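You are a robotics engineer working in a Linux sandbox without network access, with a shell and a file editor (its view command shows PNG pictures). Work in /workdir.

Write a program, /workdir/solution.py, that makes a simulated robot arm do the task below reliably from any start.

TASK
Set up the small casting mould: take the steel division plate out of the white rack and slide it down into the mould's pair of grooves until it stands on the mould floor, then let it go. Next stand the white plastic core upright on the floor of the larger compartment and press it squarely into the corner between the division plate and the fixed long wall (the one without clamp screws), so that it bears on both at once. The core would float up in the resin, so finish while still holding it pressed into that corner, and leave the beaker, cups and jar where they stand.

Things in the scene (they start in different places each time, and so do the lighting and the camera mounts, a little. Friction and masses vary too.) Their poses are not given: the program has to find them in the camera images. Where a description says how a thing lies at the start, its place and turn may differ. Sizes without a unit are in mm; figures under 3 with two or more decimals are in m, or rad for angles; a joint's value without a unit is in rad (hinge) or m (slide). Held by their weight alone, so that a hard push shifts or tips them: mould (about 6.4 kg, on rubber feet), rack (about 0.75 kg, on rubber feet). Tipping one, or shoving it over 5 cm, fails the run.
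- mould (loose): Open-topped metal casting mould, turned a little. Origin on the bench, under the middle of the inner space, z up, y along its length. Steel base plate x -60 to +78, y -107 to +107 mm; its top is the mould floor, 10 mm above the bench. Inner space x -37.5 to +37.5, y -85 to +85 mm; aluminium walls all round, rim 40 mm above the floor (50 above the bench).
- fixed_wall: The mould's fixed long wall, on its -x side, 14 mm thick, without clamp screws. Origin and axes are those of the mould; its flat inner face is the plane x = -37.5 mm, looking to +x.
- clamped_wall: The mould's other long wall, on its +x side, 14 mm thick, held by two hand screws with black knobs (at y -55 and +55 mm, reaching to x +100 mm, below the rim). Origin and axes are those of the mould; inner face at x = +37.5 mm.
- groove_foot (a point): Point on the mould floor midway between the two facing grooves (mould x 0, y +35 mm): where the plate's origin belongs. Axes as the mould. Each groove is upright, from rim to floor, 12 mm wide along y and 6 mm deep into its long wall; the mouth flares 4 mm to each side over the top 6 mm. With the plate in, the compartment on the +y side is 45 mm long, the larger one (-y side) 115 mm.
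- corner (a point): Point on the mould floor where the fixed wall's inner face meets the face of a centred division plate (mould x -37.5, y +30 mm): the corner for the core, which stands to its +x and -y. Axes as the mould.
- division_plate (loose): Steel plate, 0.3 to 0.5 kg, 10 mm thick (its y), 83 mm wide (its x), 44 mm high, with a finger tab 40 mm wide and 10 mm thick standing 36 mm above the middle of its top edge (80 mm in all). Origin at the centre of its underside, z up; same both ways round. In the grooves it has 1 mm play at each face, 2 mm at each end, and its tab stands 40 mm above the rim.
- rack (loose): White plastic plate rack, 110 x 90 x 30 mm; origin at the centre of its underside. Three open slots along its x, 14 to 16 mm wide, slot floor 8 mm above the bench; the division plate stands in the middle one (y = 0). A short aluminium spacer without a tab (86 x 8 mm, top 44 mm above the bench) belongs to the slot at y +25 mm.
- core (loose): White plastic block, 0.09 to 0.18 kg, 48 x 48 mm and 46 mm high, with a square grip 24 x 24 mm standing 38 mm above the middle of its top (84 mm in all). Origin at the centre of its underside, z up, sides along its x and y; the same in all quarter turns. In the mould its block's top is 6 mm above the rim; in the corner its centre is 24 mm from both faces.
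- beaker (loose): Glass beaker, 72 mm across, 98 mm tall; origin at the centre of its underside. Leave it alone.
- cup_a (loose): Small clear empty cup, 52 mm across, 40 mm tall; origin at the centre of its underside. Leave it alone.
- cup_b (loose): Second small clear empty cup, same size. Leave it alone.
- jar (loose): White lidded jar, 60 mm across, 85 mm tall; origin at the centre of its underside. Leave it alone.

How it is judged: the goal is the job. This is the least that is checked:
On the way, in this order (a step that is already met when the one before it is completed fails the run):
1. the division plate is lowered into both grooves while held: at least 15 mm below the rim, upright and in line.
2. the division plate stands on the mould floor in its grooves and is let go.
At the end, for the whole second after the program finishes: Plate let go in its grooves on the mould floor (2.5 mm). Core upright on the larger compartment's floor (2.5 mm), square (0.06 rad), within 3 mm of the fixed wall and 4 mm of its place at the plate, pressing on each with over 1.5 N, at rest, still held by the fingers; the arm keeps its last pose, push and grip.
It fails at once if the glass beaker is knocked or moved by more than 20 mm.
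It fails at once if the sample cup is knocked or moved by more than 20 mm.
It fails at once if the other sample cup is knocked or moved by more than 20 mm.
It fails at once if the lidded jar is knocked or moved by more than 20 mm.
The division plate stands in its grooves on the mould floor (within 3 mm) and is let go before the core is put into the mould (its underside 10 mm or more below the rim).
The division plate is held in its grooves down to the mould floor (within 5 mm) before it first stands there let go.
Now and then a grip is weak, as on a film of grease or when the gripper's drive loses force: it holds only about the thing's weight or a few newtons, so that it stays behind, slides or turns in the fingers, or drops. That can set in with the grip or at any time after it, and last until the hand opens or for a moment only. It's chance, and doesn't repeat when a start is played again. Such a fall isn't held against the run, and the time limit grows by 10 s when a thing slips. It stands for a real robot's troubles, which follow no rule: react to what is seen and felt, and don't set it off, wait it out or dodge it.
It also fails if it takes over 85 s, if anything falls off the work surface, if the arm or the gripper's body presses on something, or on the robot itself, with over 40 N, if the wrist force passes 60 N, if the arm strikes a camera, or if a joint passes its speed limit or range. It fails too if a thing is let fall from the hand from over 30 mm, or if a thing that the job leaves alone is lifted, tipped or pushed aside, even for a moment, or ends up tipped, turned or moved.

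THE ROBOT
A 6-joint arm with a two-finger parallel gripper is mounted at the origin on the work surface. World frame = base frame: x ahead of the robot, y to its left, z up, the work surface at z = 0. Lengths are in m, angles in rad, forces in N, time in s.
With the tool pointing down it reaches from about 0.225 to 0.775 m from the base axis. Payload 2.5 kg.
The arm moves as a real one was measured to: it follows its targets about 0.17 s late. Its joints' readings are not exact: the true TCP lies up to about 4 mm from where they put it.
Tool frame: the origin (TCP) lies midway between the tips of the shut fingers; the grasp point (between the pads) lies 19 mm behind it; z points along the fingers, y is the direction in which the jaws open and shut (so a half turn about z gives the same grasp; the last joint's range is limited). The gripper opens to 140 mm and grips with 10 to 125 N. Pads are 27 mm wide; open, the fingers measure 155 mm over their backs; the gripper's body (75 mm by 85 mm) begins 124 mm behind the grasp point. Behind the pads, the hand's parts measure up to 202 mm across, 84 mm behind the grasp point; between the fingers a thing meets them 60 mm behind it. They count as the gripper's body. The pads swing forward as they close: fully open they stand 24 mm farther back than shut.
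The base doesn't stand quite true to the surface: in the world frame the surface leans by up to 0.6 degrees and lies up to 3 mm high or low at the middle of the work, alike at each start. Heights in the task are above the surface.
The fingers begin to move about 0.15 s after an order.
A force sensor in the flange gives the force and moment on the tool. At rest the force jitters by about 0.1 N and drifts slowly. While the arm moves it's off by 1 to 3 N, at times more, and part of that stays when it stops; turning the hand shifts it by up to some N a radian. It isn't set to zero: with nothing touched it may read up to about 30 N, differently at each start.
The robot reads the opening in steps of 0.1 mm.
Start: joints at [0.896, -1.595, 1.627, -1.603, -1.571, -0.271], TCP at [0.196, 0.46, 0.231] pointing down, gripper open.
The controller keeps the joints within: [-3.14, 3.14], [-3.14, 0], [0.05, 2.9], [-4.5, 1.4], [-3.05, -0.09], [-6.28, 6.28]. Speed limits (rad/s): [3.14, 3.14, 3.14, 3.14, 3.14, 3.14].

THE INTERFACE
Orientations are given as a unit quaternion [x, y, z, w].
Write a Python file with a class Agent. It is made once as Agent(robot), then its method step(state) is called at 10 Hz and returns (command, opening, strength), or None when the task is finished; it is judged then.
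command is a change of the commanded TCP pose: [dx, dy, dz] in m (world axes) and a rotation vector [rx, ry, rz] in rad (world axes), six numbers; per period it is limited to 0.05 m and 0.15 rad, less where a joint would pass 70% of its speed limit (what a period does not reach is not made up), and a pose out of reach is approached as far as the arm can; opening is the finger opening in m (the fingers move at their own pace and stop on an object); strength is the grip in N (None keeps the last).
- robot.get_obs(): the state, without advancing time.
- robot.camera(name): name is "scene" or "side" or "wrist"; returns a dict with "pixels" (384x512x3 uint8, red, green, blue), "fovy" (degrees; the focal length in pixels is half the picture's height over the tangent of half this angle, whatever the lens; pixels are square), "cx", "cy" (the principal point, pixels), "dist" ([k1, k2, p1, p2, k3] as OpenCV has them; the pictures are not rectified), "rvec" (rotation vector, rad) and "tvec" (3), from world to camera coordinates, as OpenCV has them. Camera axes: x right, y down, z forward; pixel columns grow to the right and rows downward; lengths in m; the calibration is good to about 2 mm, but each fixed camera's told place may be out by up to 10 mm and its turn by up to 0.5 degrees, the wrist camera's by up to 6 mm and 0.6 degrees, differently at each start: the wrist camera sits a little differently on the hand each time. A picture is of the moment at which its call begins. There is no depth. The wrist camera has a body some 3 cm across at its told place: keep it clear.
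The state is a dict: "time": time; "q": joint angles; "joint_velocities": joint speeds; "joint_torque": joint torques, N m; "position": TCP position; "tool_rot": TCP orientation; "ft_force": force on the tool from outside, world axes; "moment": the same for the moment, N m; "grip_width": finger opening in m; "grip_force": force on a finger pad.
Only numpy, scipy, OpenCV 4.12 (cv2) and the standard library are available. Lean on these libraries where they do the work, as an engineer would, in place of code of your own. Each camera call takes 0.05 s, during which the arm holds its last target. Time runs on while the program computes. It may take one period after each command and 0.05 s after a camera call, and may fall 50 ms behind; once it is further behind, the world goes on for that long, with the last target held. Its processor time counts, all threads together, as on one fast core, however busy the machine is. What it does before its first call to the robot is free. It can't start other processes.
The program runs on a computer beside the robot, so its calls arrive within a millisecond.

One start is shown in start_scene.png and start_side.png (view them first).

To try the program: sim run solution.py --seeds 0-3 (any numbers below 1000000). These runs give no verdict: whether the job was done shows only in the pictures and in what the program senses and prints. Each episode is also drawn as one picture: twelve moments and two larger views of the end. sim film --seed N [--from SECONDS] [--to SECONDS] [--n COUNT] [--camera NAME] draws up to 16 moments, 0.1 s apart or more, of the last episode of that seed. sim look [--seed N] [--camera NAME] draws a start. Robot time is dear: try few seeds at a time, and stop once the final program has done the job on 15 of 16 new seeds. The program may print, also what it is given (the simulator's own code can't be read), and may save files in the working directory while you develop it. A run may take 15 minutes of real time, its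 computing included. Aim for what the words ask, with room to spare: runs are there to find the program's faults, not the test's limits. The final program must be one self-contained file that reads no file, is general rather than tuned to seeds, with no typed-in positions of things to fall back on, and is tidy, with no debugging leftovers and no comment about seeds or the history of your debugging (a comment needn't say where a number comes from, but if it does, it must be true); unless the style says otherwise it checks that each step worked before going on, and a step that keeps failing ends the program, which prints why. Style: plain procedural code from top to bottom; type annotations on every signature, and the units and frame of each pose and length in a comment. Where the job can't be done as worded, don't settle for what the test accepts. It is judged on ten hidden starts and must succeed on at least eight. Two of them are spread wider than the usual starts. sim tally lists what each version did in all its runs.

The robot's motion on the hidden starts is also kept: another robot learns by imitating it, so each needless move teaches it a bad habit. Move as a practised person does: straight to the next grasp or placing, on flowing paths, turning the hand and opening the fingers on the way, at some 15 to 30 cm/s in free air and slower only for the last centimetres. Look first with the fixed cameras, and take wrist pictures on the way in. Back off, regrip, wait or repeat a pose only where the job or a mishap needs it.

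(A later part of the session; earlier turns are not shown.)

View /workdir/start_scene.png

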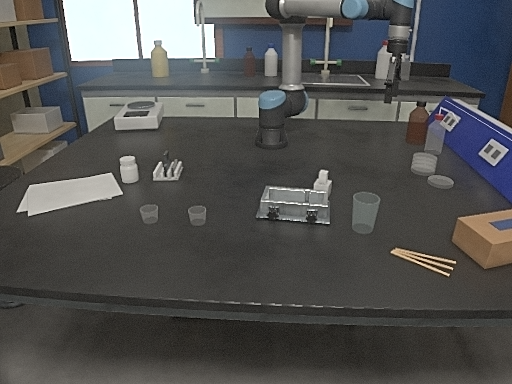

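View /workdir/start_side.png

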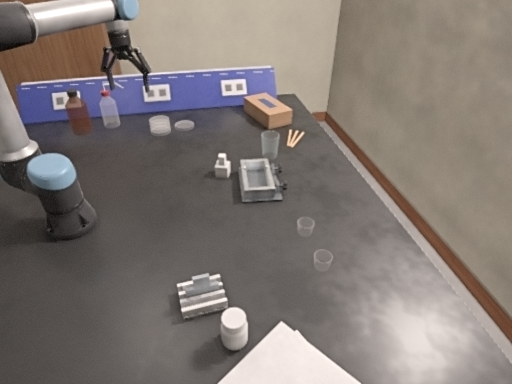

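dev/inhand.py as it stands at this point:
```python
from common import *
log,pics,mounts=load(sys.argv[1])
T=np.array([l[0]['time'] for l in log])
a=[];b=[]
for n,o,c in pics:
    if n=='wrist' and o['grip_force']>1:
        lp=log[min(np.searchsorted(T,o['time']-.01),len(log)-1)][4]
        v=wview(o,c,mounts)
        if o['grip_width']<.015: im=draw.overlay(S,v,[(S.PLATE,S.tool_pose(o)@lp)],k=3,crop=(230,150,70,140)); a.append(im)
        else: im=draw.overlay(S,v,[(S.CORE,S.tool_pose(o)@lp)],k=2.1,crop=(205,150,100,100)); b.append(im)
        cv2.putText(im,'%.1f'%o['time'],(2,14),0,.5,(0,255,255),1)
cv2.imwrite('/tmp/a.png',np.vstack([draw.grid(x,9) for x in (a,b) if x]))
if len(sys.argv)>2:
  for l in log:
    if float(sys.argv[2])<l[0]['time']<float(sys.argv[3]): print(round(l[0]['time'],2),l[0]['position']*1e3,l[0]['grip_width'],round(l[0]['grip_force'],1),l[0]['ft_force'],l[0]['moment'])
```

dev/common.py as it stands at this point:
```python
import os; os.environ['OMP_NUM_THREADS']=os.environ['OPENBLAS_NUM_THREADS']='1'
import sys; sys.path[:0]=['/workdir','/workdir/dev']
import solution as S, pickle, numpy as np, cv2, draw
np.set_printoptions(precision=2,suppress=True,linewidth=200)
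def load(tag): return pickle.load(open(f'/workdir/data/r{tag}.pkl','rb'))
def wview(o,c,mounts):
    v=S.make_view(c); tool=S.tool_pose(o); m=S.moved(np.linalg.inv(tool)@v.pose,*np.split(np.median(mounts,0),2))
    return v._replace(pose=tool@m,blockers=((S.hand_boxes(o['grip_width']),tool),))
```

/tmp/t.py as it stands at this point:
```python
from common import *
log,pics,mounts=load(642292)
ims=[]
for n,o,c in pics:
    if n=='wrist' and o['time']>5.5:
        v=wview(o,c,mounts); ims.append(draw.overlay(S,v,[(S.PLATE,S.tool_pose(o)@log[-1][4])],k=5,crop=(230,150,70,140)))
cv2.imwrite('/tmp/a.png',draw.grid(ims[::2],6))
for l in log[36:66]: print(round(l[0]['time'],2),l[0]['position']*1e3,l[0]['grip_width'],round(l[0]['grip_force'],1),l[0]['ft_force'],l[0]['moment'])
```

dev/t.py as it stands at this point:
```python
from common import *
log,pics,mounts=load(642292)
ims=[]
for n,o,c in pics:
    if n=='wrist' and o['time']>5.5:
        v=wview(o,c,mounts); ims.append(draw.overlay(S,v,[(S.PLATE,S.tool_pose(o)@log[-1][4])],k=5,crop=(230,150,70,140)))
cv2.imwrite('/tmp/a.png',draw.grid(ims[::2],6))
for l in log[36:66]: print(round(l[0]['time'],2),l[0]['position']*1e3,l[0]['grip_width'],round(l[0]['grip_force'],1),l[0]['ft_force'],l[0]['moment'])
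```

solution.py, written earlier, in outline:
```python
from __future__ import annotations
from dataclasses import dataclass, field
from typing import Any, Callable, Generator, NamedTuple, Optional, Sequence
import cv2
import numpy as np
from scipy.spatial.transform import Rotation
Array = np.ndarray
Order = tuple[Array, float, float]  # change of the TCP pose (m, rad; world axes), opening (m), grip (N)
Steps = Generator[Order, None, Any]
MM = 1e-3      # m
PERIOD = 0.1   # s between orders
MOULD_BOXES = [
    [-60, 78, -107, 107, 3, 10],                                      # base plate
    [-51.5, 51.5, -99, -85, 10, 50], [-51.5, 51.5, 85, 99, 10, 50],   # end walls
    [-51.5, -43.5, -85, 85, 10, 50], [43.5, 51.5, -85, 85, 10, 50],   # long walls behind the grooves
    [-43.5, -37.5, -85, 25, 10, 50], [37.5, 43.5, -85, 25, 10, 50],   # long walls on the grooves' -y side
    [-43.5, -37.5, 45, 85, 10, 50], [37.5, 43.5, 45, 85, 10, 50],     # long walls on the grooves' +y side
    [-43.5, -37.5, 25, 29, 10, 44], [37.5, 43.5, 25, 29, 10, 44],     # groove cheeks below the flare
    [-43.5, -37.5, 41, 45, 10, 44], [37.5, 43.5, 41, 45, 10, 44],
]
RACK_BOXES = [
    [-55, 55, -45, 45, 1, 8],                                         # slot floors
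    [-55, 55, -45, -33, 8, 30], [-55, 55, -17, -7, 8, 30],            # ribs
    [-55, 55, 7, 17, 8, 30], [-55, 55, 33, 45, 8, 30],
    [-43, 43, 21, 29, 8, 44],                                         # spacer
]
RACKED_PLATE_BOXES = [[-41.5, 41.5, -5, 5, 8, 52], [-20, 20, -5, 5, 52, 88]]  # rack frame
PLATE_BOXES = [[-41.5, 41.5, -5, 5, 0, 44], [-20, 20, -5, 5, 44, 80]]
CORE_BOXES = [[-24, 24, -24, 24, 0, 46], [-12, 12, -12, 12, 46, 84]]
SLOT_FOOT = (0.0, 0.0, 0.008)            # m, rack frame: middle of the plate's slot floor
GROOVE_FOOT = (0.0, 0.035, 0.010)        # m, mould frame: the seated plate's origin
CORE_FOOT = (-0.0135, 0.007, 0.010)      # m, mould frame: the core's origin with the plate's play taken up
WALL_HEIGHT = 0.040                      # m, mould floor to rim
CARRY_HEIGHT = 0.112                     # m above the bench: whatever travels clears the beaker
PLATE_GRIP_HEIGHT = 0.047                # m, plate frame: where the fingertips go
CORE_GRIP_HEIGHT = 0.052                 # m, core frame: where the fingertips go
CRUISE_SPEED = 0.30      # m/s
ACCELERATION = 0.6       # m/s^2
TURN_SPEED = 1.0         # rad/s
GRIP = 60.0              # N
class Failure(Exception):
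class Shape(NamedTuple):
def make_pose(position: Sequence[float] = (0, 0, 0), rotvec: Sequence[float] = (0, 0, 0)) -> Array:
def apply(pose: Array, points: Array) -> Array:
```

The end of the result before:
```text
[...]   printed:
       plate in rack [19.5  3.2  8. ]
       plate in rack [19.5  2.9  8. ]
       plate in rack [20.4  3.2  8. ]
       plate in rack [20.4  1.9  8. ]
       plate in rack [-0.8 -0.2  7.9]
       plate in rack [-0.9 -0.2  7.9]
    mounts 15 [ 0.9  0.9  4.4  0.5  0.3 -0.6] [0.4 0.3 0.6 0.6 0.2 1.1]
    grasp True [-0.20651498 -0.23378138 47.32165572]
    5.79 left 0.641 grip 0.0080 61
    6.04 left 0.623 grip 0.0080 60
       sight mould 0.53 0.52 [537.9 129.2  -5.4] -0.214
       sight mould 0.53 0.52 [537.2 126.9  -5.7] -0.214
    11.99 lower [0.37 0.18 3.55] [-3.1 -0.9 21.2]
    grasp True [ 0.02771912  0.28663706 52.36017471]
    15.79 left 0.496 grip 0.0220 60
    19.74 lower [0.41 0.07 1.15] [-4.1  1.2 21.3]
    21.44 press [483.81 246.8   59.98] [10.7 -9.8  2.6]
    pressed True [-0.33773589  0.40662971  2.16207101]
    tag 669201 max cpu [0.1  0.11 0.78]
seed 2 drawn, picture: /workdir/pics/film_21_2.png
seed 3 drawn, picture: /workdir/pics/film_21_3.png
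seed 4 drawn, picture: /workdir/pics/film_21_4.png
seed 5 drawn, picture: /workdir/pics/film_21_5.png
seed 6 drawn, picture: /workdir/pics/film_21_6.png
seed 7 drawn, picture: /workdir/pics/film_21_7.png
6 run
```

```bash
cd /workdir; grep -A16 "^seed 7: ran" data/o1.txt; python3 dev/inhand.py 540320 4.7 5.8; cp /tmp/a.png /tmp/b.png;  python3 dev/inhand.py 834763 14.7 15.6
cat > dev/t.py <<'E'
from common import *
log,pics,mounts=load(669201)
rack=S.make_pose((.443,-.349,0),(0,0,.47)); ims=[]
for n,o,c in pics:
    if n=='wrist' and 3.4<o['time']<5.2:
        v=wview(o,c,mounts); px=S.project(v,rack[:3,3]+(0,0,.03)); 
        ims.append(cv2.resize(cv2.getRectSubPix(c['pixels'][...,::-1].copy(),(160,160),tuple(px)),None,fx=3,fy=3,interpolation=cv2.INTER_CUBIC))
cv2.imwrite('/tmp/c.png',draw.grid(ims,4))
E
python3 dev/t.py
```

View /tmp/c.png

View /tmp/a.png

```text
seed 7: ran (22.79 s, 0.39 s of it while the program computed)
  peaks (forces smoothed over 0.04 s; joint_speed as a share of its limit): {'wrist_N': 26.3, 'joint_speed': 0.4}
  printed:
       sight mould 0.52 0.62 [533.3 126.6  -0.6] -0.21
       sight mould 0.49 0.59 [535.5 126.6  -4.3] -0.212
       sight mould 0.54 0.61 [536.  126.4  -4.9] -0.212
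       sight mould 0.55 0.65 [537.4 127.1  -6.4] -0.212
       sight rack 0.53 0.55 [ 448.2 -348.    -1.2] 0.474
       plate in rack [19.5  3.2  8. ]
       sight rack 0.55 0.64 [ 449.2 -350.    -3.2] 0.489
       plate in rack [19.5  2.9  8. ]
       sight rack 0.52 0.74 [ 448.4 -350.3   -4.4] 0.475
       plate in rack [20.4  3.2  8. ]
       sight rack 0.58 0.72 [ 448.5 -349.7   -2.1] 0.474
       plate in rack [20.4  1.9  8. ]
       sight rack 0.56 0.75 [ 448.5 -350.    -1.9] 0.473
       plate in rack [-0.8 -0.2  7.9]
4.73 [648.17 275.75  51.8 ] 0.03399 0.0 [-1.98  3.35  0.92] [ 0.08  0.1  -0.12]
4.83 [648.17 275.75  51.15] 0.02409 0.0 [-1.77  3.29  0.73] [ 0.06  0.09 -0.13]
4.93 [648.35 275.79  51.21] 0.00803 61.2 [-1.39  3.13  4.51] [ 0.11  0.04 -0.12]
5.08 [648.13 275.73  51.4 ] 0.00803 60.2 [-1.61  3.   -3.85] [ 0.11  0.02 -0.14]
5.18 [647.77 275.64  54.62] 0.00946 15.8 [-2.01  2.9  -2.54] [ 0.09  0.05 -0.13]
5.33 [647.89 275.69  66.19] 0.00759 65.7 [-2.21  4.16 -4.89] [ 0.11  0.09 -0.15]
5.43 [647.79 275.51  78.89] 0.00759 65.7 [-0.85  3.74 -4.97] [ 0.15  0.06 -0.13]
5.58 [648.06 273.21 104.6 ] 0.00759 65.7 [-0.45  4.2  -4.02] [ 0.35  0.05 -0.12]
5.68 [647.53 264.63 123.7 ] 0.00759 65.7 [-1.66  5.65 -2.04] [ 0.47  0.03 -0.14]
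14.78 [598.29 344.88  49.89] 0.04004 0.0 [-2.46 -1.18 -8.34] [-0.01 -0.14  0.02]
14.88 [598.54 344.96  50.21] 0.02189 61.3 [-2.38 -0.99 -9.34] [ 0.06 -0.21  0.03]
15.03 [598.24 344.87  50.31] 0.02189 61.3 [ -3.47  -1.37 -10.35] [ 0.04 -0.06 -0.  ]
15.13 [597.99 344.77  53.71] 0.023540000000000002 14.0 [ -3.18  -1.41 -10.14] [-0.02 -0.17  0.03]
15.28 [598.14 344.82  65.34] 0.02145 65.3 [ -3.13  -0.81 -10.93] [-0.01 -0.17  0.02]
15.38 [598.03 344.55  78.07] 0.02145 65.3 [ -2.73  -0.79 -10.8 ] [ 0.03 -0.13  0.02]
15.53 [597.8  343.06 103.97] 0.02145 65.4 [ -3.32  -1.25 -12.08] [ 0.09 -0.16  0.03]
```

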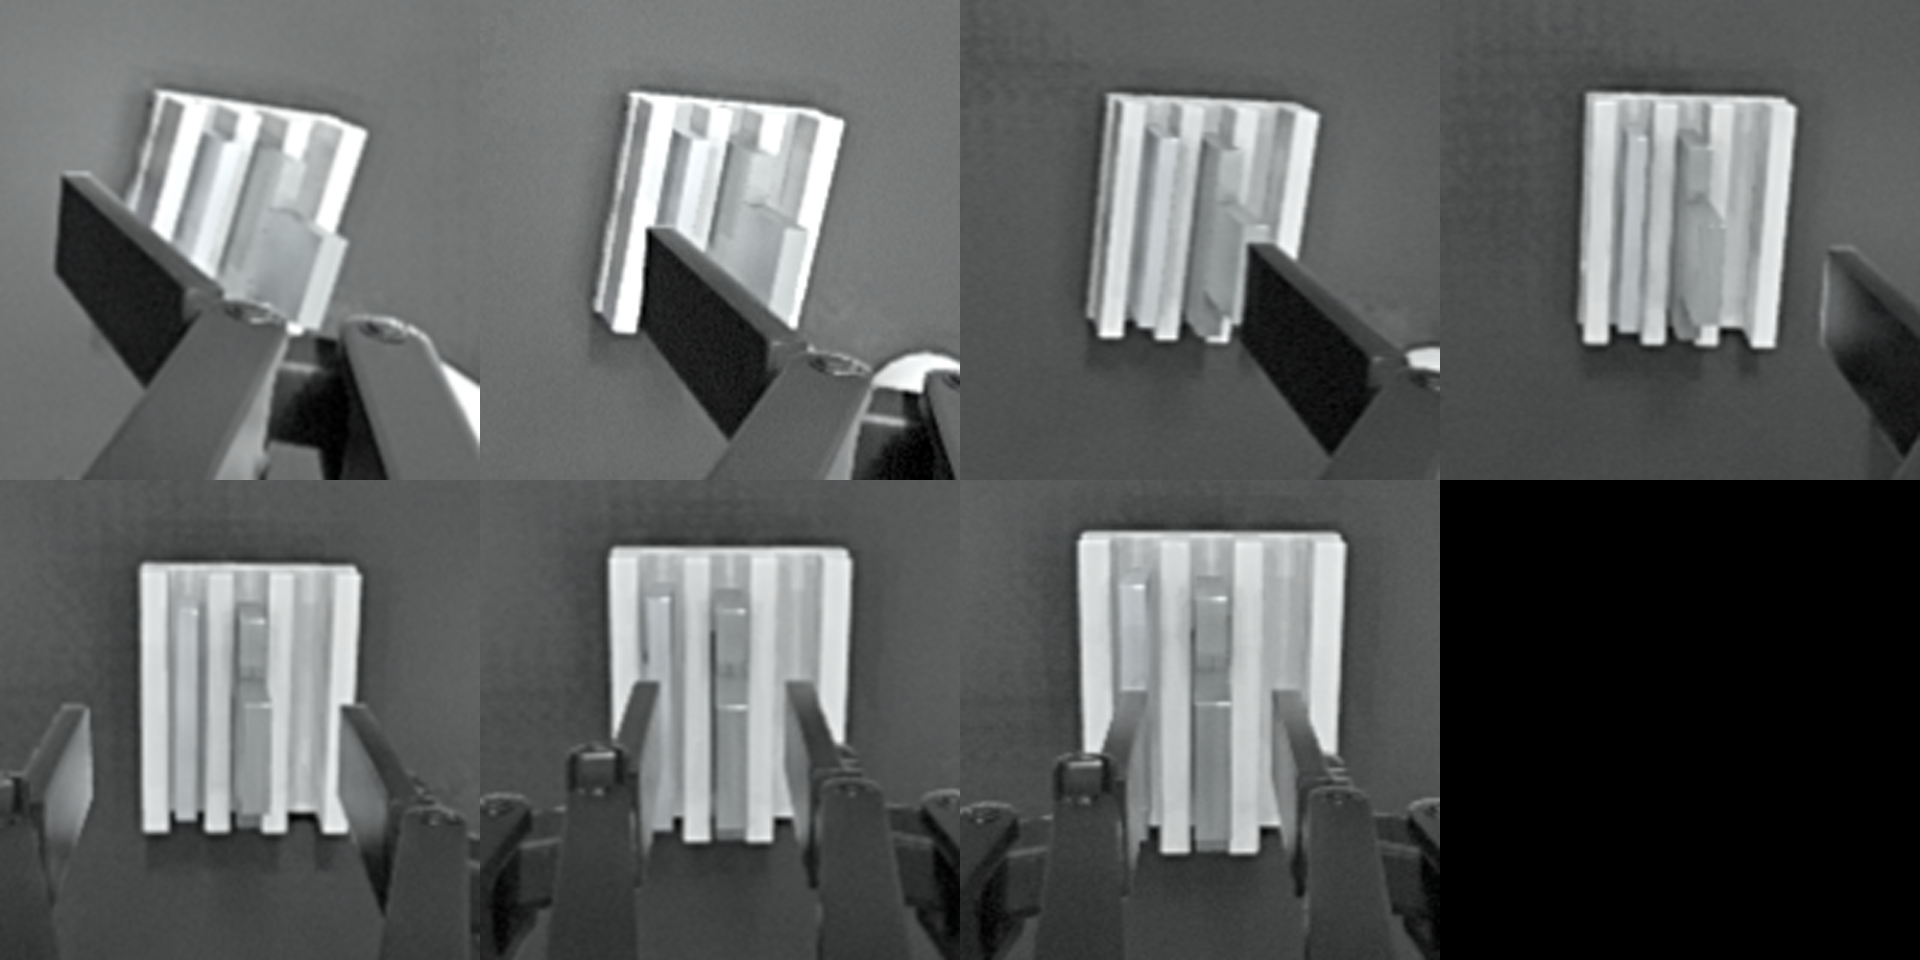

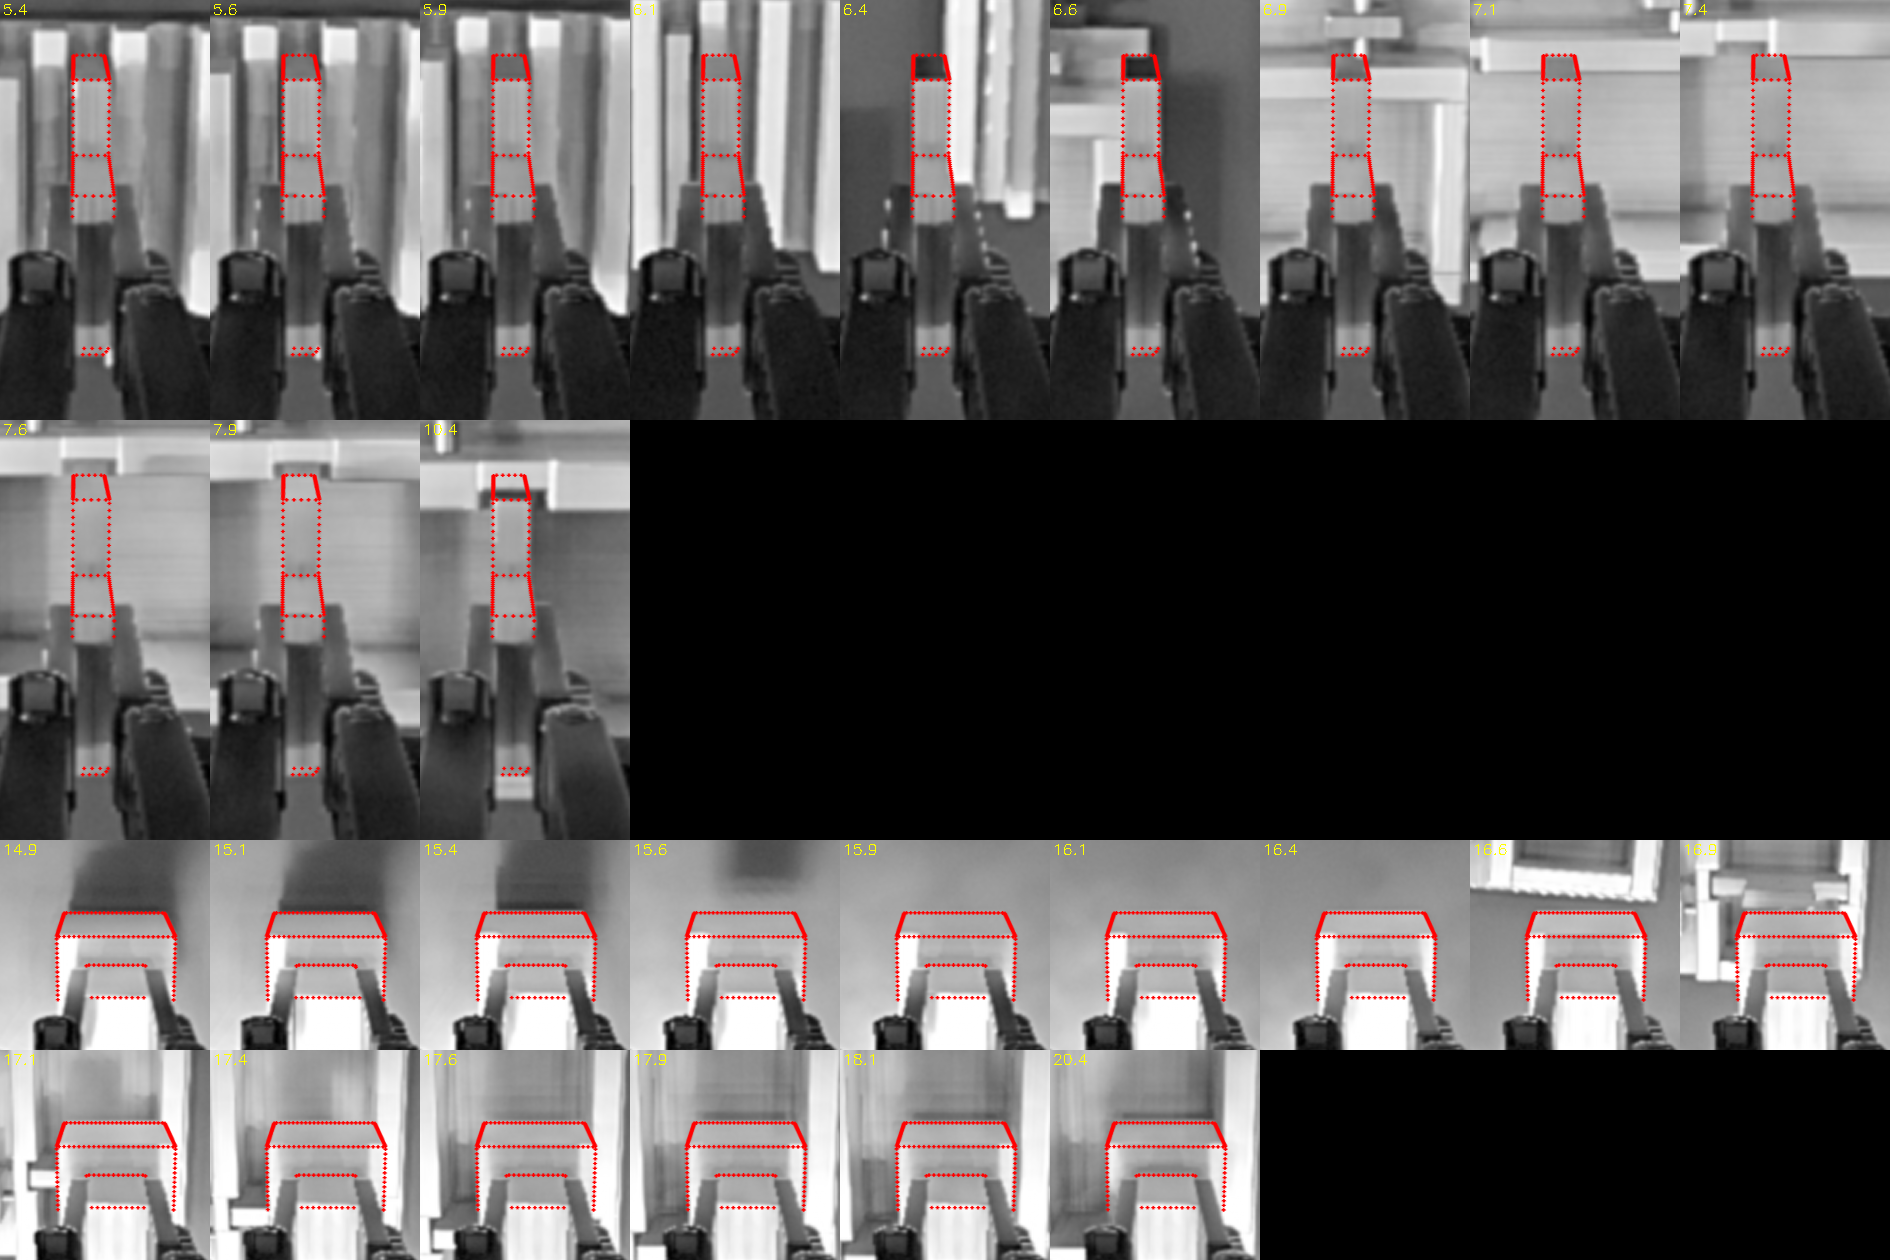

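```bash
cd /workdir; cat > dev/t_slot.py <<'E'
from common import *
from solution import *
tags=[642292,429334,834763,809212,483290,834629,540320,669201]
def sub(sh,m): return Shape(sh.boxes,sh.points[m],sh.tangents[m])
P1=make_shape(PLATE_BOXES,.001)
var={'all':PLATE,'cross':sub(P1,P1.tangents[:,0]==0)}
import io,contextlib
res={}
for tag in tags:
    log,pics,mounts=load(tag)
    class R:
        def camera(s,n): return [c for m,o,c in pics if m==n][0]
    m,r,c=survey(R()); rack=Thing('rack',RACK,r); pp=r@make_pose(SLOT_FOOT)
    vs=[]
    for n,o,c in pics:
        if n!='wrist': continue
        if o['grip_force']>1: break
        v=wview(o,c,mounts)
        with contextlib.redirect_stdout(io.StringIO()): ok=sight(rack,behind(v,PLATE,pp))
        pp=rack.pose@make_pose(SLOT_FOOT)
        if ok: vs.append((v,fit(RACK,rack.pose,[behind(v,PLATE,pp)],STANDING_SLACK)[0],o['position'][2]))
    xs=ticks(.02,.0005); ys=ticks(.0015,.0005)
    for k,sh in var.items():
        cur=[match_scores(sh,p@make_pose(SLOT_FOOT),grid(xs,ys)@p[:3,:3].T,behind(v,RACK,p)).reshape(len(xs),-1).max(1) for v,p,z in vs]
        o=[]
        for i in range(len(cur)):
            t=np.mean(cur[:i+1],0); j=t.argmax(); o.append('%.1f(%.2f)'%(xs[j]*1e3,t[j]-t[np.abs(xs-xs[j])>.003].max()))
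        print(tag,k,' '.join(o),'| single',[round(float(xs[c.argmax()]*1e3),1) for c in cur])
    print('   z',[round(z*1e3) for v,p,z in vs],[round(float(p[2,3]*1e3),1) for v,p,z in vs])
E
python3 dev/t_slot.py
cat > dev/t_load.py <<'E'
from common import *
from solution import *
tags=[642292,429334,834763,809212,483290,834629,540320,669201]
def sub(sh,m): return Shape(sh.boxes,sh.points[m],sh.tangents[m])
P1=make_shape(PLATE_BOXES,.001); PC=sub(P1,P1.tangents[:,1]!=0)
pit=ticks(.15,.025); dz=np.arange(-4,31)*1e-3; dx=ticks(.003,.0005); sh_=grid(dx,[0],dz)
for tag in tags:
    log,pics,mounts=load(tag); T=np.array([l[0]['time'] for l in log])
    acc={};out={}
    for n,o,c in pics:
        if n!='wrist' or o['grip_force']<1: continue
        lp=log[min(np.searchsorted(T,o['time']-.01),len(log)-1)][4]
        v=wview(o,c,mounts); pl=o['grip_width']<.015
        hb=hand_boxes(.0105 if pl else .0245)
        v=v._replace(pose=np.linalg.inv(tool_pose(o))@v.pose,blockers=((hb,np.eye(4)),))
        piv=make_pose((0,0,-.017))
        sc=np.array([match_scores(PC if pl else CORE,piv@make_pose(rotvec=(0,a,0))@np.linalg.inv(piv)@lp,sh_,v) for a in pit])
        acc[pl]=sc if pl not in acc else .5*acc[pl]+.5*sc
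        pen=np.abs(pit)[:,None]*.6+np.abs(sh_[:,0])*15+np.abs(sh_[:,2])*2
        t=acc[pl]-pen; i,j=np.unravel_index(t.argmax(),t.shape)
        far=(np.abs(sh_[:,2]-sh_[j,2])>.005)
        out.setdefault(pl,[]).append('%.2f,%.1f,%.0f(%.2f/%.2f)'%(pit[i],sh_[j,0]*1e3,sh_[j,2]*1e3,t[i,j],t[:,far].max()))
    for k in out: print(tag,'plate' if k else 'core',' '.join(out[k]))
E
python3 dev/t_load.py
```

```text
642292 all -6.0(0.15) -6.5(0.12) -6.5(0.14) -7.0(0.16) -7.0(0.16) -7.0(0.14) -7.0(0.13) -7.0(0.12) -7.0(0.11) | single [-6.0, -7.0, -7.0, -7.5, -7.5, -7.5, -7.5, -7.5, -7.5]
642292 cross -6.0(0.27) -6.5(0.28) -7.0(0.30) -7.0(0.28) -7.0(0.24) -7.0(0.22) -7.0(0.21) -7.0(0.19) -7.5(0.18) | single [-6.0, -7.0, -7.0, -7.5, -7.5, -7.5, -7.5, -7.5, -7.5]
   z [190, 184, 178, 172, 164, 141, 107, 79, 62] [-0.3, -7.2, -6.5, -5.5, -4.7, -4.4, -3.7, -3.7, -3.6]
429334 all 5.5(0.13) 5.0(0.11) 5.0(0.10) 5.0(0.10) 5.0(0.09) 5.0(0.09) 5.0(0.09) 5.0(0.09) 5.0(0.09) | single [5.5, 5.0, 5.0, 5.0, 5.5, 5.0, 5.0, 5.0, 4.5]
429334 cross 5.5(0.23) 5.0(0.20) 5.0(0.20) 5.0(0.18) 5.0(0.17) 5.0(0.17) 5.0(0.18) 5.0(0.19) 5.0(0.19) | single [5.5, 5.0, 5.0, 13.5, 5.0, 5.0, 4.5, 5.0, 4.5]
   z [181, 177, 172, 167, 154, 125, 93, 71, 58] [-5.5, -5.4, -5.2, -2.8, -3.7, -3.6, -2.7, -2.9, -2.6]
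834763 all 3.5(0.12) 3.0(0.10) 3.0(0.11) 3.0(0.12) 3.0(0.13) 3.0(0.12) 3.0(0.11) 3.0(0.10) 3.0(0.10) | single [3.5, 3.0, 3.5, 3.0, 2.5, 3.0, 3.0, 2.0, 2.5]
834763 cross 3.5(0.18) 3.0(0.15) 3.0(0.20) 3.0(0.26) 3.0(0.26) 3.0(0.26) 3.0(0.23) 3.0(0.21) 3.0(0.20) | single [3.5, 2.5, 3.5, 3.0, 2.5, 3.0, 3.0, 2.0, 2.5]
   z [189, 183, 177, 171, 162, 137, 105, 79, 63] [-2.7, -4.3, -3.3, -2.1, -1.5, -2.8, -3.9, -3.9, -3.4]
809212 all 2.0(0.15) 2.0(0.12) 2.0(0.12) 2.0(0.13) 1.5(0.11) 1.5(0.10) 1.5(0.11) 1.5(0.11) 1.5(0.10) | single [2.0, 1.5, 2.0, 1.5, 1.5, 1.0, 1.0, 1.5, 1.5]
809212 cross 2.0(0.15) 2.0(0.18) 2.0(0.19) 2.0(0.20) 1.5(0.20) 1.5(0.19) 1.5(0.21) 1.5(0.22) 1.5(0.22) | single [2.0, 2.0, 2.0, 1.5, 1.5, 1.0, 1.0, 1.5, 1.5]
   z [180, 176, 171, 166, 149, 117, 87, 67, 56] [-4.4, -4.4, -4.4, -2.6, -3.0, -3.3, -3.1, -2.8, -2.9]
483290 all 5.0(0.04) 5.5(0.07) 5.5(0.08) 5.5(0.09) 5.0(0.09) 5.0(0.08) 5.0(0.08) 5.0(0.08) 5.0(0.08) | single [5.0, 6.0, 5.0, 5.0, 5.0, 4.5, 5.0, 5.0, 5.0]
483290 cross 5.5(0.09) 6.0(0.09) 5.5(0.10) 5.5(0.12) 5.0(0.13) 5.0(0.15) 5.0(0.15) 5.0(0.14) 5.0(0.14) | single [5.5, 6.0, 5.0, 5.0, 14.0, 5.0, 5.0, 5.0, 5.0]
   z [182, 178, 173, 168, 156, 127, 95, 71, 58] [-3.1, -4.0, -4.1, -2.9, -3.6, -3.4, -2.9, -1.7, -1.7]
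834629 all 7.5(0.07) 8.0(0.09) 8.0(0.09) 8.0(0.08) 8.0(0.10) 8.0(0.10) 8.0(0.10) 8.0(0.09) 8.0(0.09) 8.0(0.08) 8.0(0.08) 8.0(0.08) | single [7.5, 8.0, 8.0, 8.5, 8.0, 8.0, 8.0, 7.0, 8.0, 8.0, 13.5, 8.0]
834629 cross 8.5(0.14) 8.5(0.13) 8.5(0.14) 8.5(0.13) 8.5(0.17) 8.5(0.18) 8.0(0.17) 8.0(0.17) 8.0(0.16) 8.0(0.15) 8.0(0.14) 8.0(0.13) | single [8.5, 8.5, 8.5, -15.0, 8.5, 8.0, 8.0, 7.0, 8.0, 8.0, 14.0, 7.5]
   z [213, 206, 199, 192, 186, 179, 170, 155, 132, 102, 77, 61] [-4.3, -5.5, -4.7, -4.3, -2.7, -2.1, -1.5, -3.8, -3.2, -3.3, -3.7, -3.7]
540320 all 7.5(0.07) 7.5(0.06) 7.5(0.06) 8.0(0.07) 8.0(0.07) 8.0(0.07) 8.0(0.06) 8.0(0.06) 8.0(0.06) 8.0(0.06) 8.0(0.06) | single [7.5, 7.5, 8.0, 8.5, 8.5, 8.5, 8.0, 7.5, 8.0, 8.5, 8.0]
540320 cross 7.5(0.09) 7.5(0.09) 7.5(0.09) 8.0(0.11) 8.0(0.14) 8.5(0.16) 8.5(0.15) 8.5(0.14) 8.0(0.15) 8.0(0.15) 8.0(0.15) | single [7.5, 7.5, 8.0, 8.5, 8.5, 8.5, 15.0, 8.0, 8.0, 8.5, 8.0]
   z [202, 196, 189, 183, 176, 169, 151, 119, 88, 68, 56] [-4.7, -5.1, -7.0, -5.5, -4.4, -4.2, -4.0, -3.8, -3.3, -3.1, -3.3]
669201 all 20.0(0.12) 19.5(0.10) 19.5(0.08) 19.5(0.05) 19.5(0.02) -1.0(0.01) -1.0(0.03) -1.0(0.04) | single [20.0, 19.0, -0.5, 0.0, -0.5, -2.0, -2.0, -1.5]
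669201 cross 20.0(0.28) 20.0(0.18) 20.0(0.14) 20.0(0.12) 20.0(0.10) 20.0(0.05) 20.0(0.02) -1.5(0.01) | single [20.0, 19.0, -0.5, 0.0, -0.5, -2.0, -2.0, -1.5]
   z [180, 175, 170, 161, 136, 103, 78, 63] [-3.7, -8.0, -4.0, -1.7, -2.1, -2.0, -2.2, -2.4]
642292 plate -0.15,0.5,9(0.19/0.18) -0.15,0.5,9(0.18/0.17) 0.00,0.5,-2(0.20/0.19) 0.00,0.5,-2(0.17/0.16) 0.00,0.5,-2(0.14/0.07) 0.00,0.5,-2(0.19/0.08) 0.00,0.5,-2(0.19/0.07) 0.00,0.5,-2(0.21/0.07) 0.00,0.5,-2(0.20/0.07) 0.00,0.5,-2(0.18/0.05) 0.00,0.5,-2(0.18/0.05)
429334 plate 0.00,0.0,0(0.29/0.17) 0.00,0.0,0(0.28/0.15) 0.00,0.0,0(0.30/0.18) 0.00,0.0,0(0.32/0.21) 0.00,0.5,-1(0.29/0.18) 0.00,0.5,0(0.25/0.11) 0.00,0.5,0(0.23/0.07) 0.00,0.5,0(0.23/0.07) 0.03,0.5,-2(0.24/0.14) 0.03,0.5,-2(0.25/0.14) 0.03,0.0,-1(0.26/0.10) 0.03,0.0,-1(0.24/0.09) 0.03,0.0,-2(0.24/0.13) 0.03,0.0,-2(0.24/0.12) 0.03,0.0,-2(0.21/0.10) 0.03,0.0,-2(0.20/0.09) 0.08,0.0,-2(0.17/0.08)
429334 core 0.00,0.0,2(0.50/0.46) 0.00,-0.5,4(0.50/0.46) 0.00,-0.5,4(0.49/0.44) 0.00,0.0,2(0.45/0.41) 0.00,0.0,2(0.45/0.40) 0.00,0.0,2(0.45/0.41) 0.00,0.0,2(0.46/0.42) 0.00,0.0,2(0.47/0.43) 0.00,0.0,2(0.47/0.43) 0.00,0.0,2(0.42/0.37) 0.00,0.0,2(0.39/0.35) 0.00,0.0,2(0.36/0.32) 0.00,0.0,2(0.35/0.31) 0.00,0.0,1(0.35/0.30) 0.00,0.0,1(0.37/0.33) 0.00,0.0,2(0.38/0.32) 0.00,0.0,2(0.38/0.33)
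834763 plate -0.15,0.0,10(0.10/0.05) -0.15,0.0,10(0.10/0.06) -0.15,0.0,10(0.13/0.12) 0.00,0.0,-2(0.13/0.11) 0.00,0.0,-2(0.13/0.11) 0.00,0.0,-2(0.16/0.10) 0.00,0.0,-2(0.16/0.10) 0.00,0.0,-2(0.20/0.10) 0.00,0.0,-2(0.19/0.09) 0.00,0.0,-2(0.18/0.08) 0.00,0.0,-2(0.19/0.11) 0.05,0.0,13(0.21/0.18)
834763 core 0.00,0.0,2(0.50/0.43) 0.00,0.0,2(0.50/0.44) 0.00,0.0,3(0.45/0.40) 0.00,0.0,4(0.39/0.36) 0.00,0.0,4(0.38/0.35) 0.00,0.0,4(0.39/0.37) 0.00,0.0,5(0.42/0.37) 0.00,0.0,5(0.46/0.40) 0.00,0.0,5(0.42/0.37) 0.00,0.0,4(0.40/0.37) 0.00,0.0,4(0.39/0.36) 0.00,0.0,4(0.38/0.36) 0.00,0.0,4(0.42/0.39) 0.00,0.0,5(0.43/0.39) 0.00,0.0,5(0.44/0.40)
809212 plate -0.03,0.0,1(0.26/0.13) -0.03,0.0,1(0.26/0.14) 0.00,0.0,1(0.27/0.17) 0.00,0.0,1(0.26/0.15) 0.00,0.0,1(0.27/0.17) 0.00,0.5,0(0.28/0.19) 0.00,0.5,0(0.30/0.20) 0.00,0.5,0(0.31/0.21) 0.00,0.5,0(0.32/0.22) 0.00,0.5,0(0.34/0.24) 0.00,0.5,0(0.36/0.26) 0.00,0.5,0(0.36/0.27) 0.00,0.5,0(0.37/0.27) 0.00,0.5,0(0.36/0.27) 0.00,0.5,0(0.36/0.28) 0.00,0.5,0(0.35/0.27)
809212 core 0.00,-0.5,2(0.49/0.45) 0.00,-0.5,2(0.49/0.45) 0.00,-0.5,2(0.49/0.45) 0.00,-0.5,2(0.48/0.44) 0.00,-0.5,2(0.48/0.44) 0.00,-1.0,4(0.47/0.42) 0.00,-1.0,4(0.46/0.42) 0.00,-1.0,4(0.43/0.39) 0.00,-1.0,4(0.44/0.39) 0.00,-1.0,4(0.41/0.37) 0.00,-1.0,4(0.38/0.34) 0.00,-1.0,4(0.38/0.34) 0.00,-1.0,4(0.40/0.36) 0.00,-0.5,2(0.41/0.38)
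483290 plate 0.00,0.0,-1(0.14/0.06) 0.00,0.0,-1(0.16/0.06) 0.00,0.0,-1(0.17/0.06) 0.00,0.0,0(0.17/0.02) 0.00,0.0,0(0.21/0.05) 0.00,0.0,0(0.27/0.11) 0.00,0.0,-1(0.30/0.14) 0.00,0.5,-2(0.24/0.12) 0.00,0.0,-1(0.23/0.09) 0.00,0.0,-1(0.18/0.04) 0.00,0.0,-1(0.15/0.02) 0.00,0.0,-1(0.13/-0.01) 0.00,0.0,-1(0.13/0.01)
483290 core 0.00,0.0,2(0.52/0.47) 0.00,0.0,2(0.52/0.47) 0.00,0.0,2(0.51/0.46) 0.00,0.0,2(0.50/0.44) 0.00,0.0,2(0.49/0.43) 0.00,0.0,2(0.49/0.43) 0.00,0.0,2(0.50/0.43) 0.00,0.0,2(0.51/0.44) 0.00,0.0,2(0.52/0.45) 0.00,0.0,2(0.53/0.45) 0.00,0.0,2(0.50/0.43) 0.00,0.0,2(0.48/0.42) 0.00,0.0,2(0.45/0.39) 0.00,0.0,3(0.44/0.37) 0.00,0.0,2(0.43/0.37) 0.00,0.0,2(0.43/0.37) 0.00,0.0,2(0.44/0.38) 0.00,0.0,3(0.43/0.37)
834629 plate 0.12,0.0,-3(0.16/0.11) 0.15,0.0,-4(0.13/0.11) 0.00,0.5,2(0.13/0.08) 0.00,0.5,2(0.17/0.07) 0.00,1.0,1(0.17/0.08) 0.00,1.0,1(0.23/0.13) 0.00,0.5,2(0.20/0.10) 0.00,0.5,2(0.20/0.10) 0.00,0.5,2(0.21/0.11) 0.00,0.5,2(0.20/0.12) 0.00,0.5,2(0.20/0.11) 0.00,0.5,2(0.23/0.19)
834629 core 0.00,0.5,1(0.49/0.42) 0.00,0.5,1(0.49/0.42) 0.00,0.5,1(0.49/0.43) 0.00,0.5,1(0.48/0.42) 0.00,0.5,1(0.47/0.40) 0.00,0.5,0(0.48/0.43) 0.00,0.5,0(0.50/0.44) 0.00,0.5,0(0.49/0.44) 0.00,0.5,0(0.50/0.45) 0.00,0.0,2(0.50/0.44) 0.00,0.0,2(0.47/0.41) 0.00,0.0,2(0.44/0.38) 0.00,0.0,1(0.41/0.35) 0.00,0.0,1(0.39/0.34) 0.00,0.0,1(0.38/0.33) 0.00,0.0,1(0.39/0.34) 0.00,0.5,0(0.43/0.38) 0.00,0.0,2(0.41/0.37)
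540320 plate 0.00,1.0,-2(0.17/0.10) 0.00,1.0,-1(0.16/0.09) 0.00,1.0,-1(0.15/0.10) 0.00,1.0,-1(0.17/0.12) 0.00,1.0,0(0.18/0.11) 0.00,1.5,-1(0.18/0.14) 0.00,1.5,0(0.20/0.17) 0.00,1.0,2(0.22/0.17) -0.03,1.0,3(0.18/0.12) 0.00,0.0,6(0.19/0.14) 0.00,0.0,6(0.20/0.14) 0.00,0.0,6(0.21/0.14) 0.00,0.0,6(0.23/0.15) 0.00,0.0,6(0.19/0.14)
540320 core 0.00,0.0,2(0.52/0.45) 0.00,0.0,3(0.52/0.45) 0.00,0.0,3(0.52/0.45) 0.00,0.0,3(0.50/0.43) 0.00,0.0,3(0.49/0.42) 0.00,0.0,3(0.47/0.40) 0.00,0.0,4(0.43/0.37) 0.00,0.0,4(0.39/0.33) 0.00,0.0,4(0.38/0.32) 0.00,0.0,4(0.37/0.32) 0.00,0.0,4(0.37/0.32) 0.00,0.0,4(0.38/0.33) 0.00,0.0,4(0.39/0.33)
669201 plate 0.00,-0.5,-2(0.21/0.15) 0.00,-1.0,0(0.21/0.12) 0.00,-0.5,-1(0.20/0.14) 0.00,0.0,-2(0.20/0.15) 0.00,0.0,-2(0.20/0.14) 0.00,0.0,1(0.21/0.12) 0.00,0.0,1(0.23/0.13) 0.00,0.0,1(0.22/0.13) 0.00,0.0,1(0.21/0.12) 0.00,0.0,1(0.20/0.11) 0.00,0.5,0(0.22/0.13) 0.00,0.5,0(0.27/0.16) 0.00,0.5,0(0.28/0.17) 0.00,0.0,1(0.29/0.17) 0.00,0.0,1(0.28/0.16) 0.00,0.0,1(0.28/0.15) 0.00,0.0,0(0.23/0.13)
669201 core 0.00,0.0,3(0.53/0.48) 0.00,0.0,3(0.53/0.48) 0.00,0.0,3(0.53/0.47) 0.00,0.0,3(0.53/0.47) 0.00,0.0,3(0.54/0.48) 0.00,0.0,3(0.54/0.48) 0.00,0.0,2(0.52/0.45) 0.00,0.0,2(0.49/0.42) 0.00,0.0,2(0.49/0.42) 0.00,0.0,2(0.47/0.41) 0.00,0.0,2(0.44/0.38) 0.00,0.0,2(0.45/0.40) 0.00,0.0,2(0.46/0.41) 0.00,0.0,2(0.47/0.40)
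```

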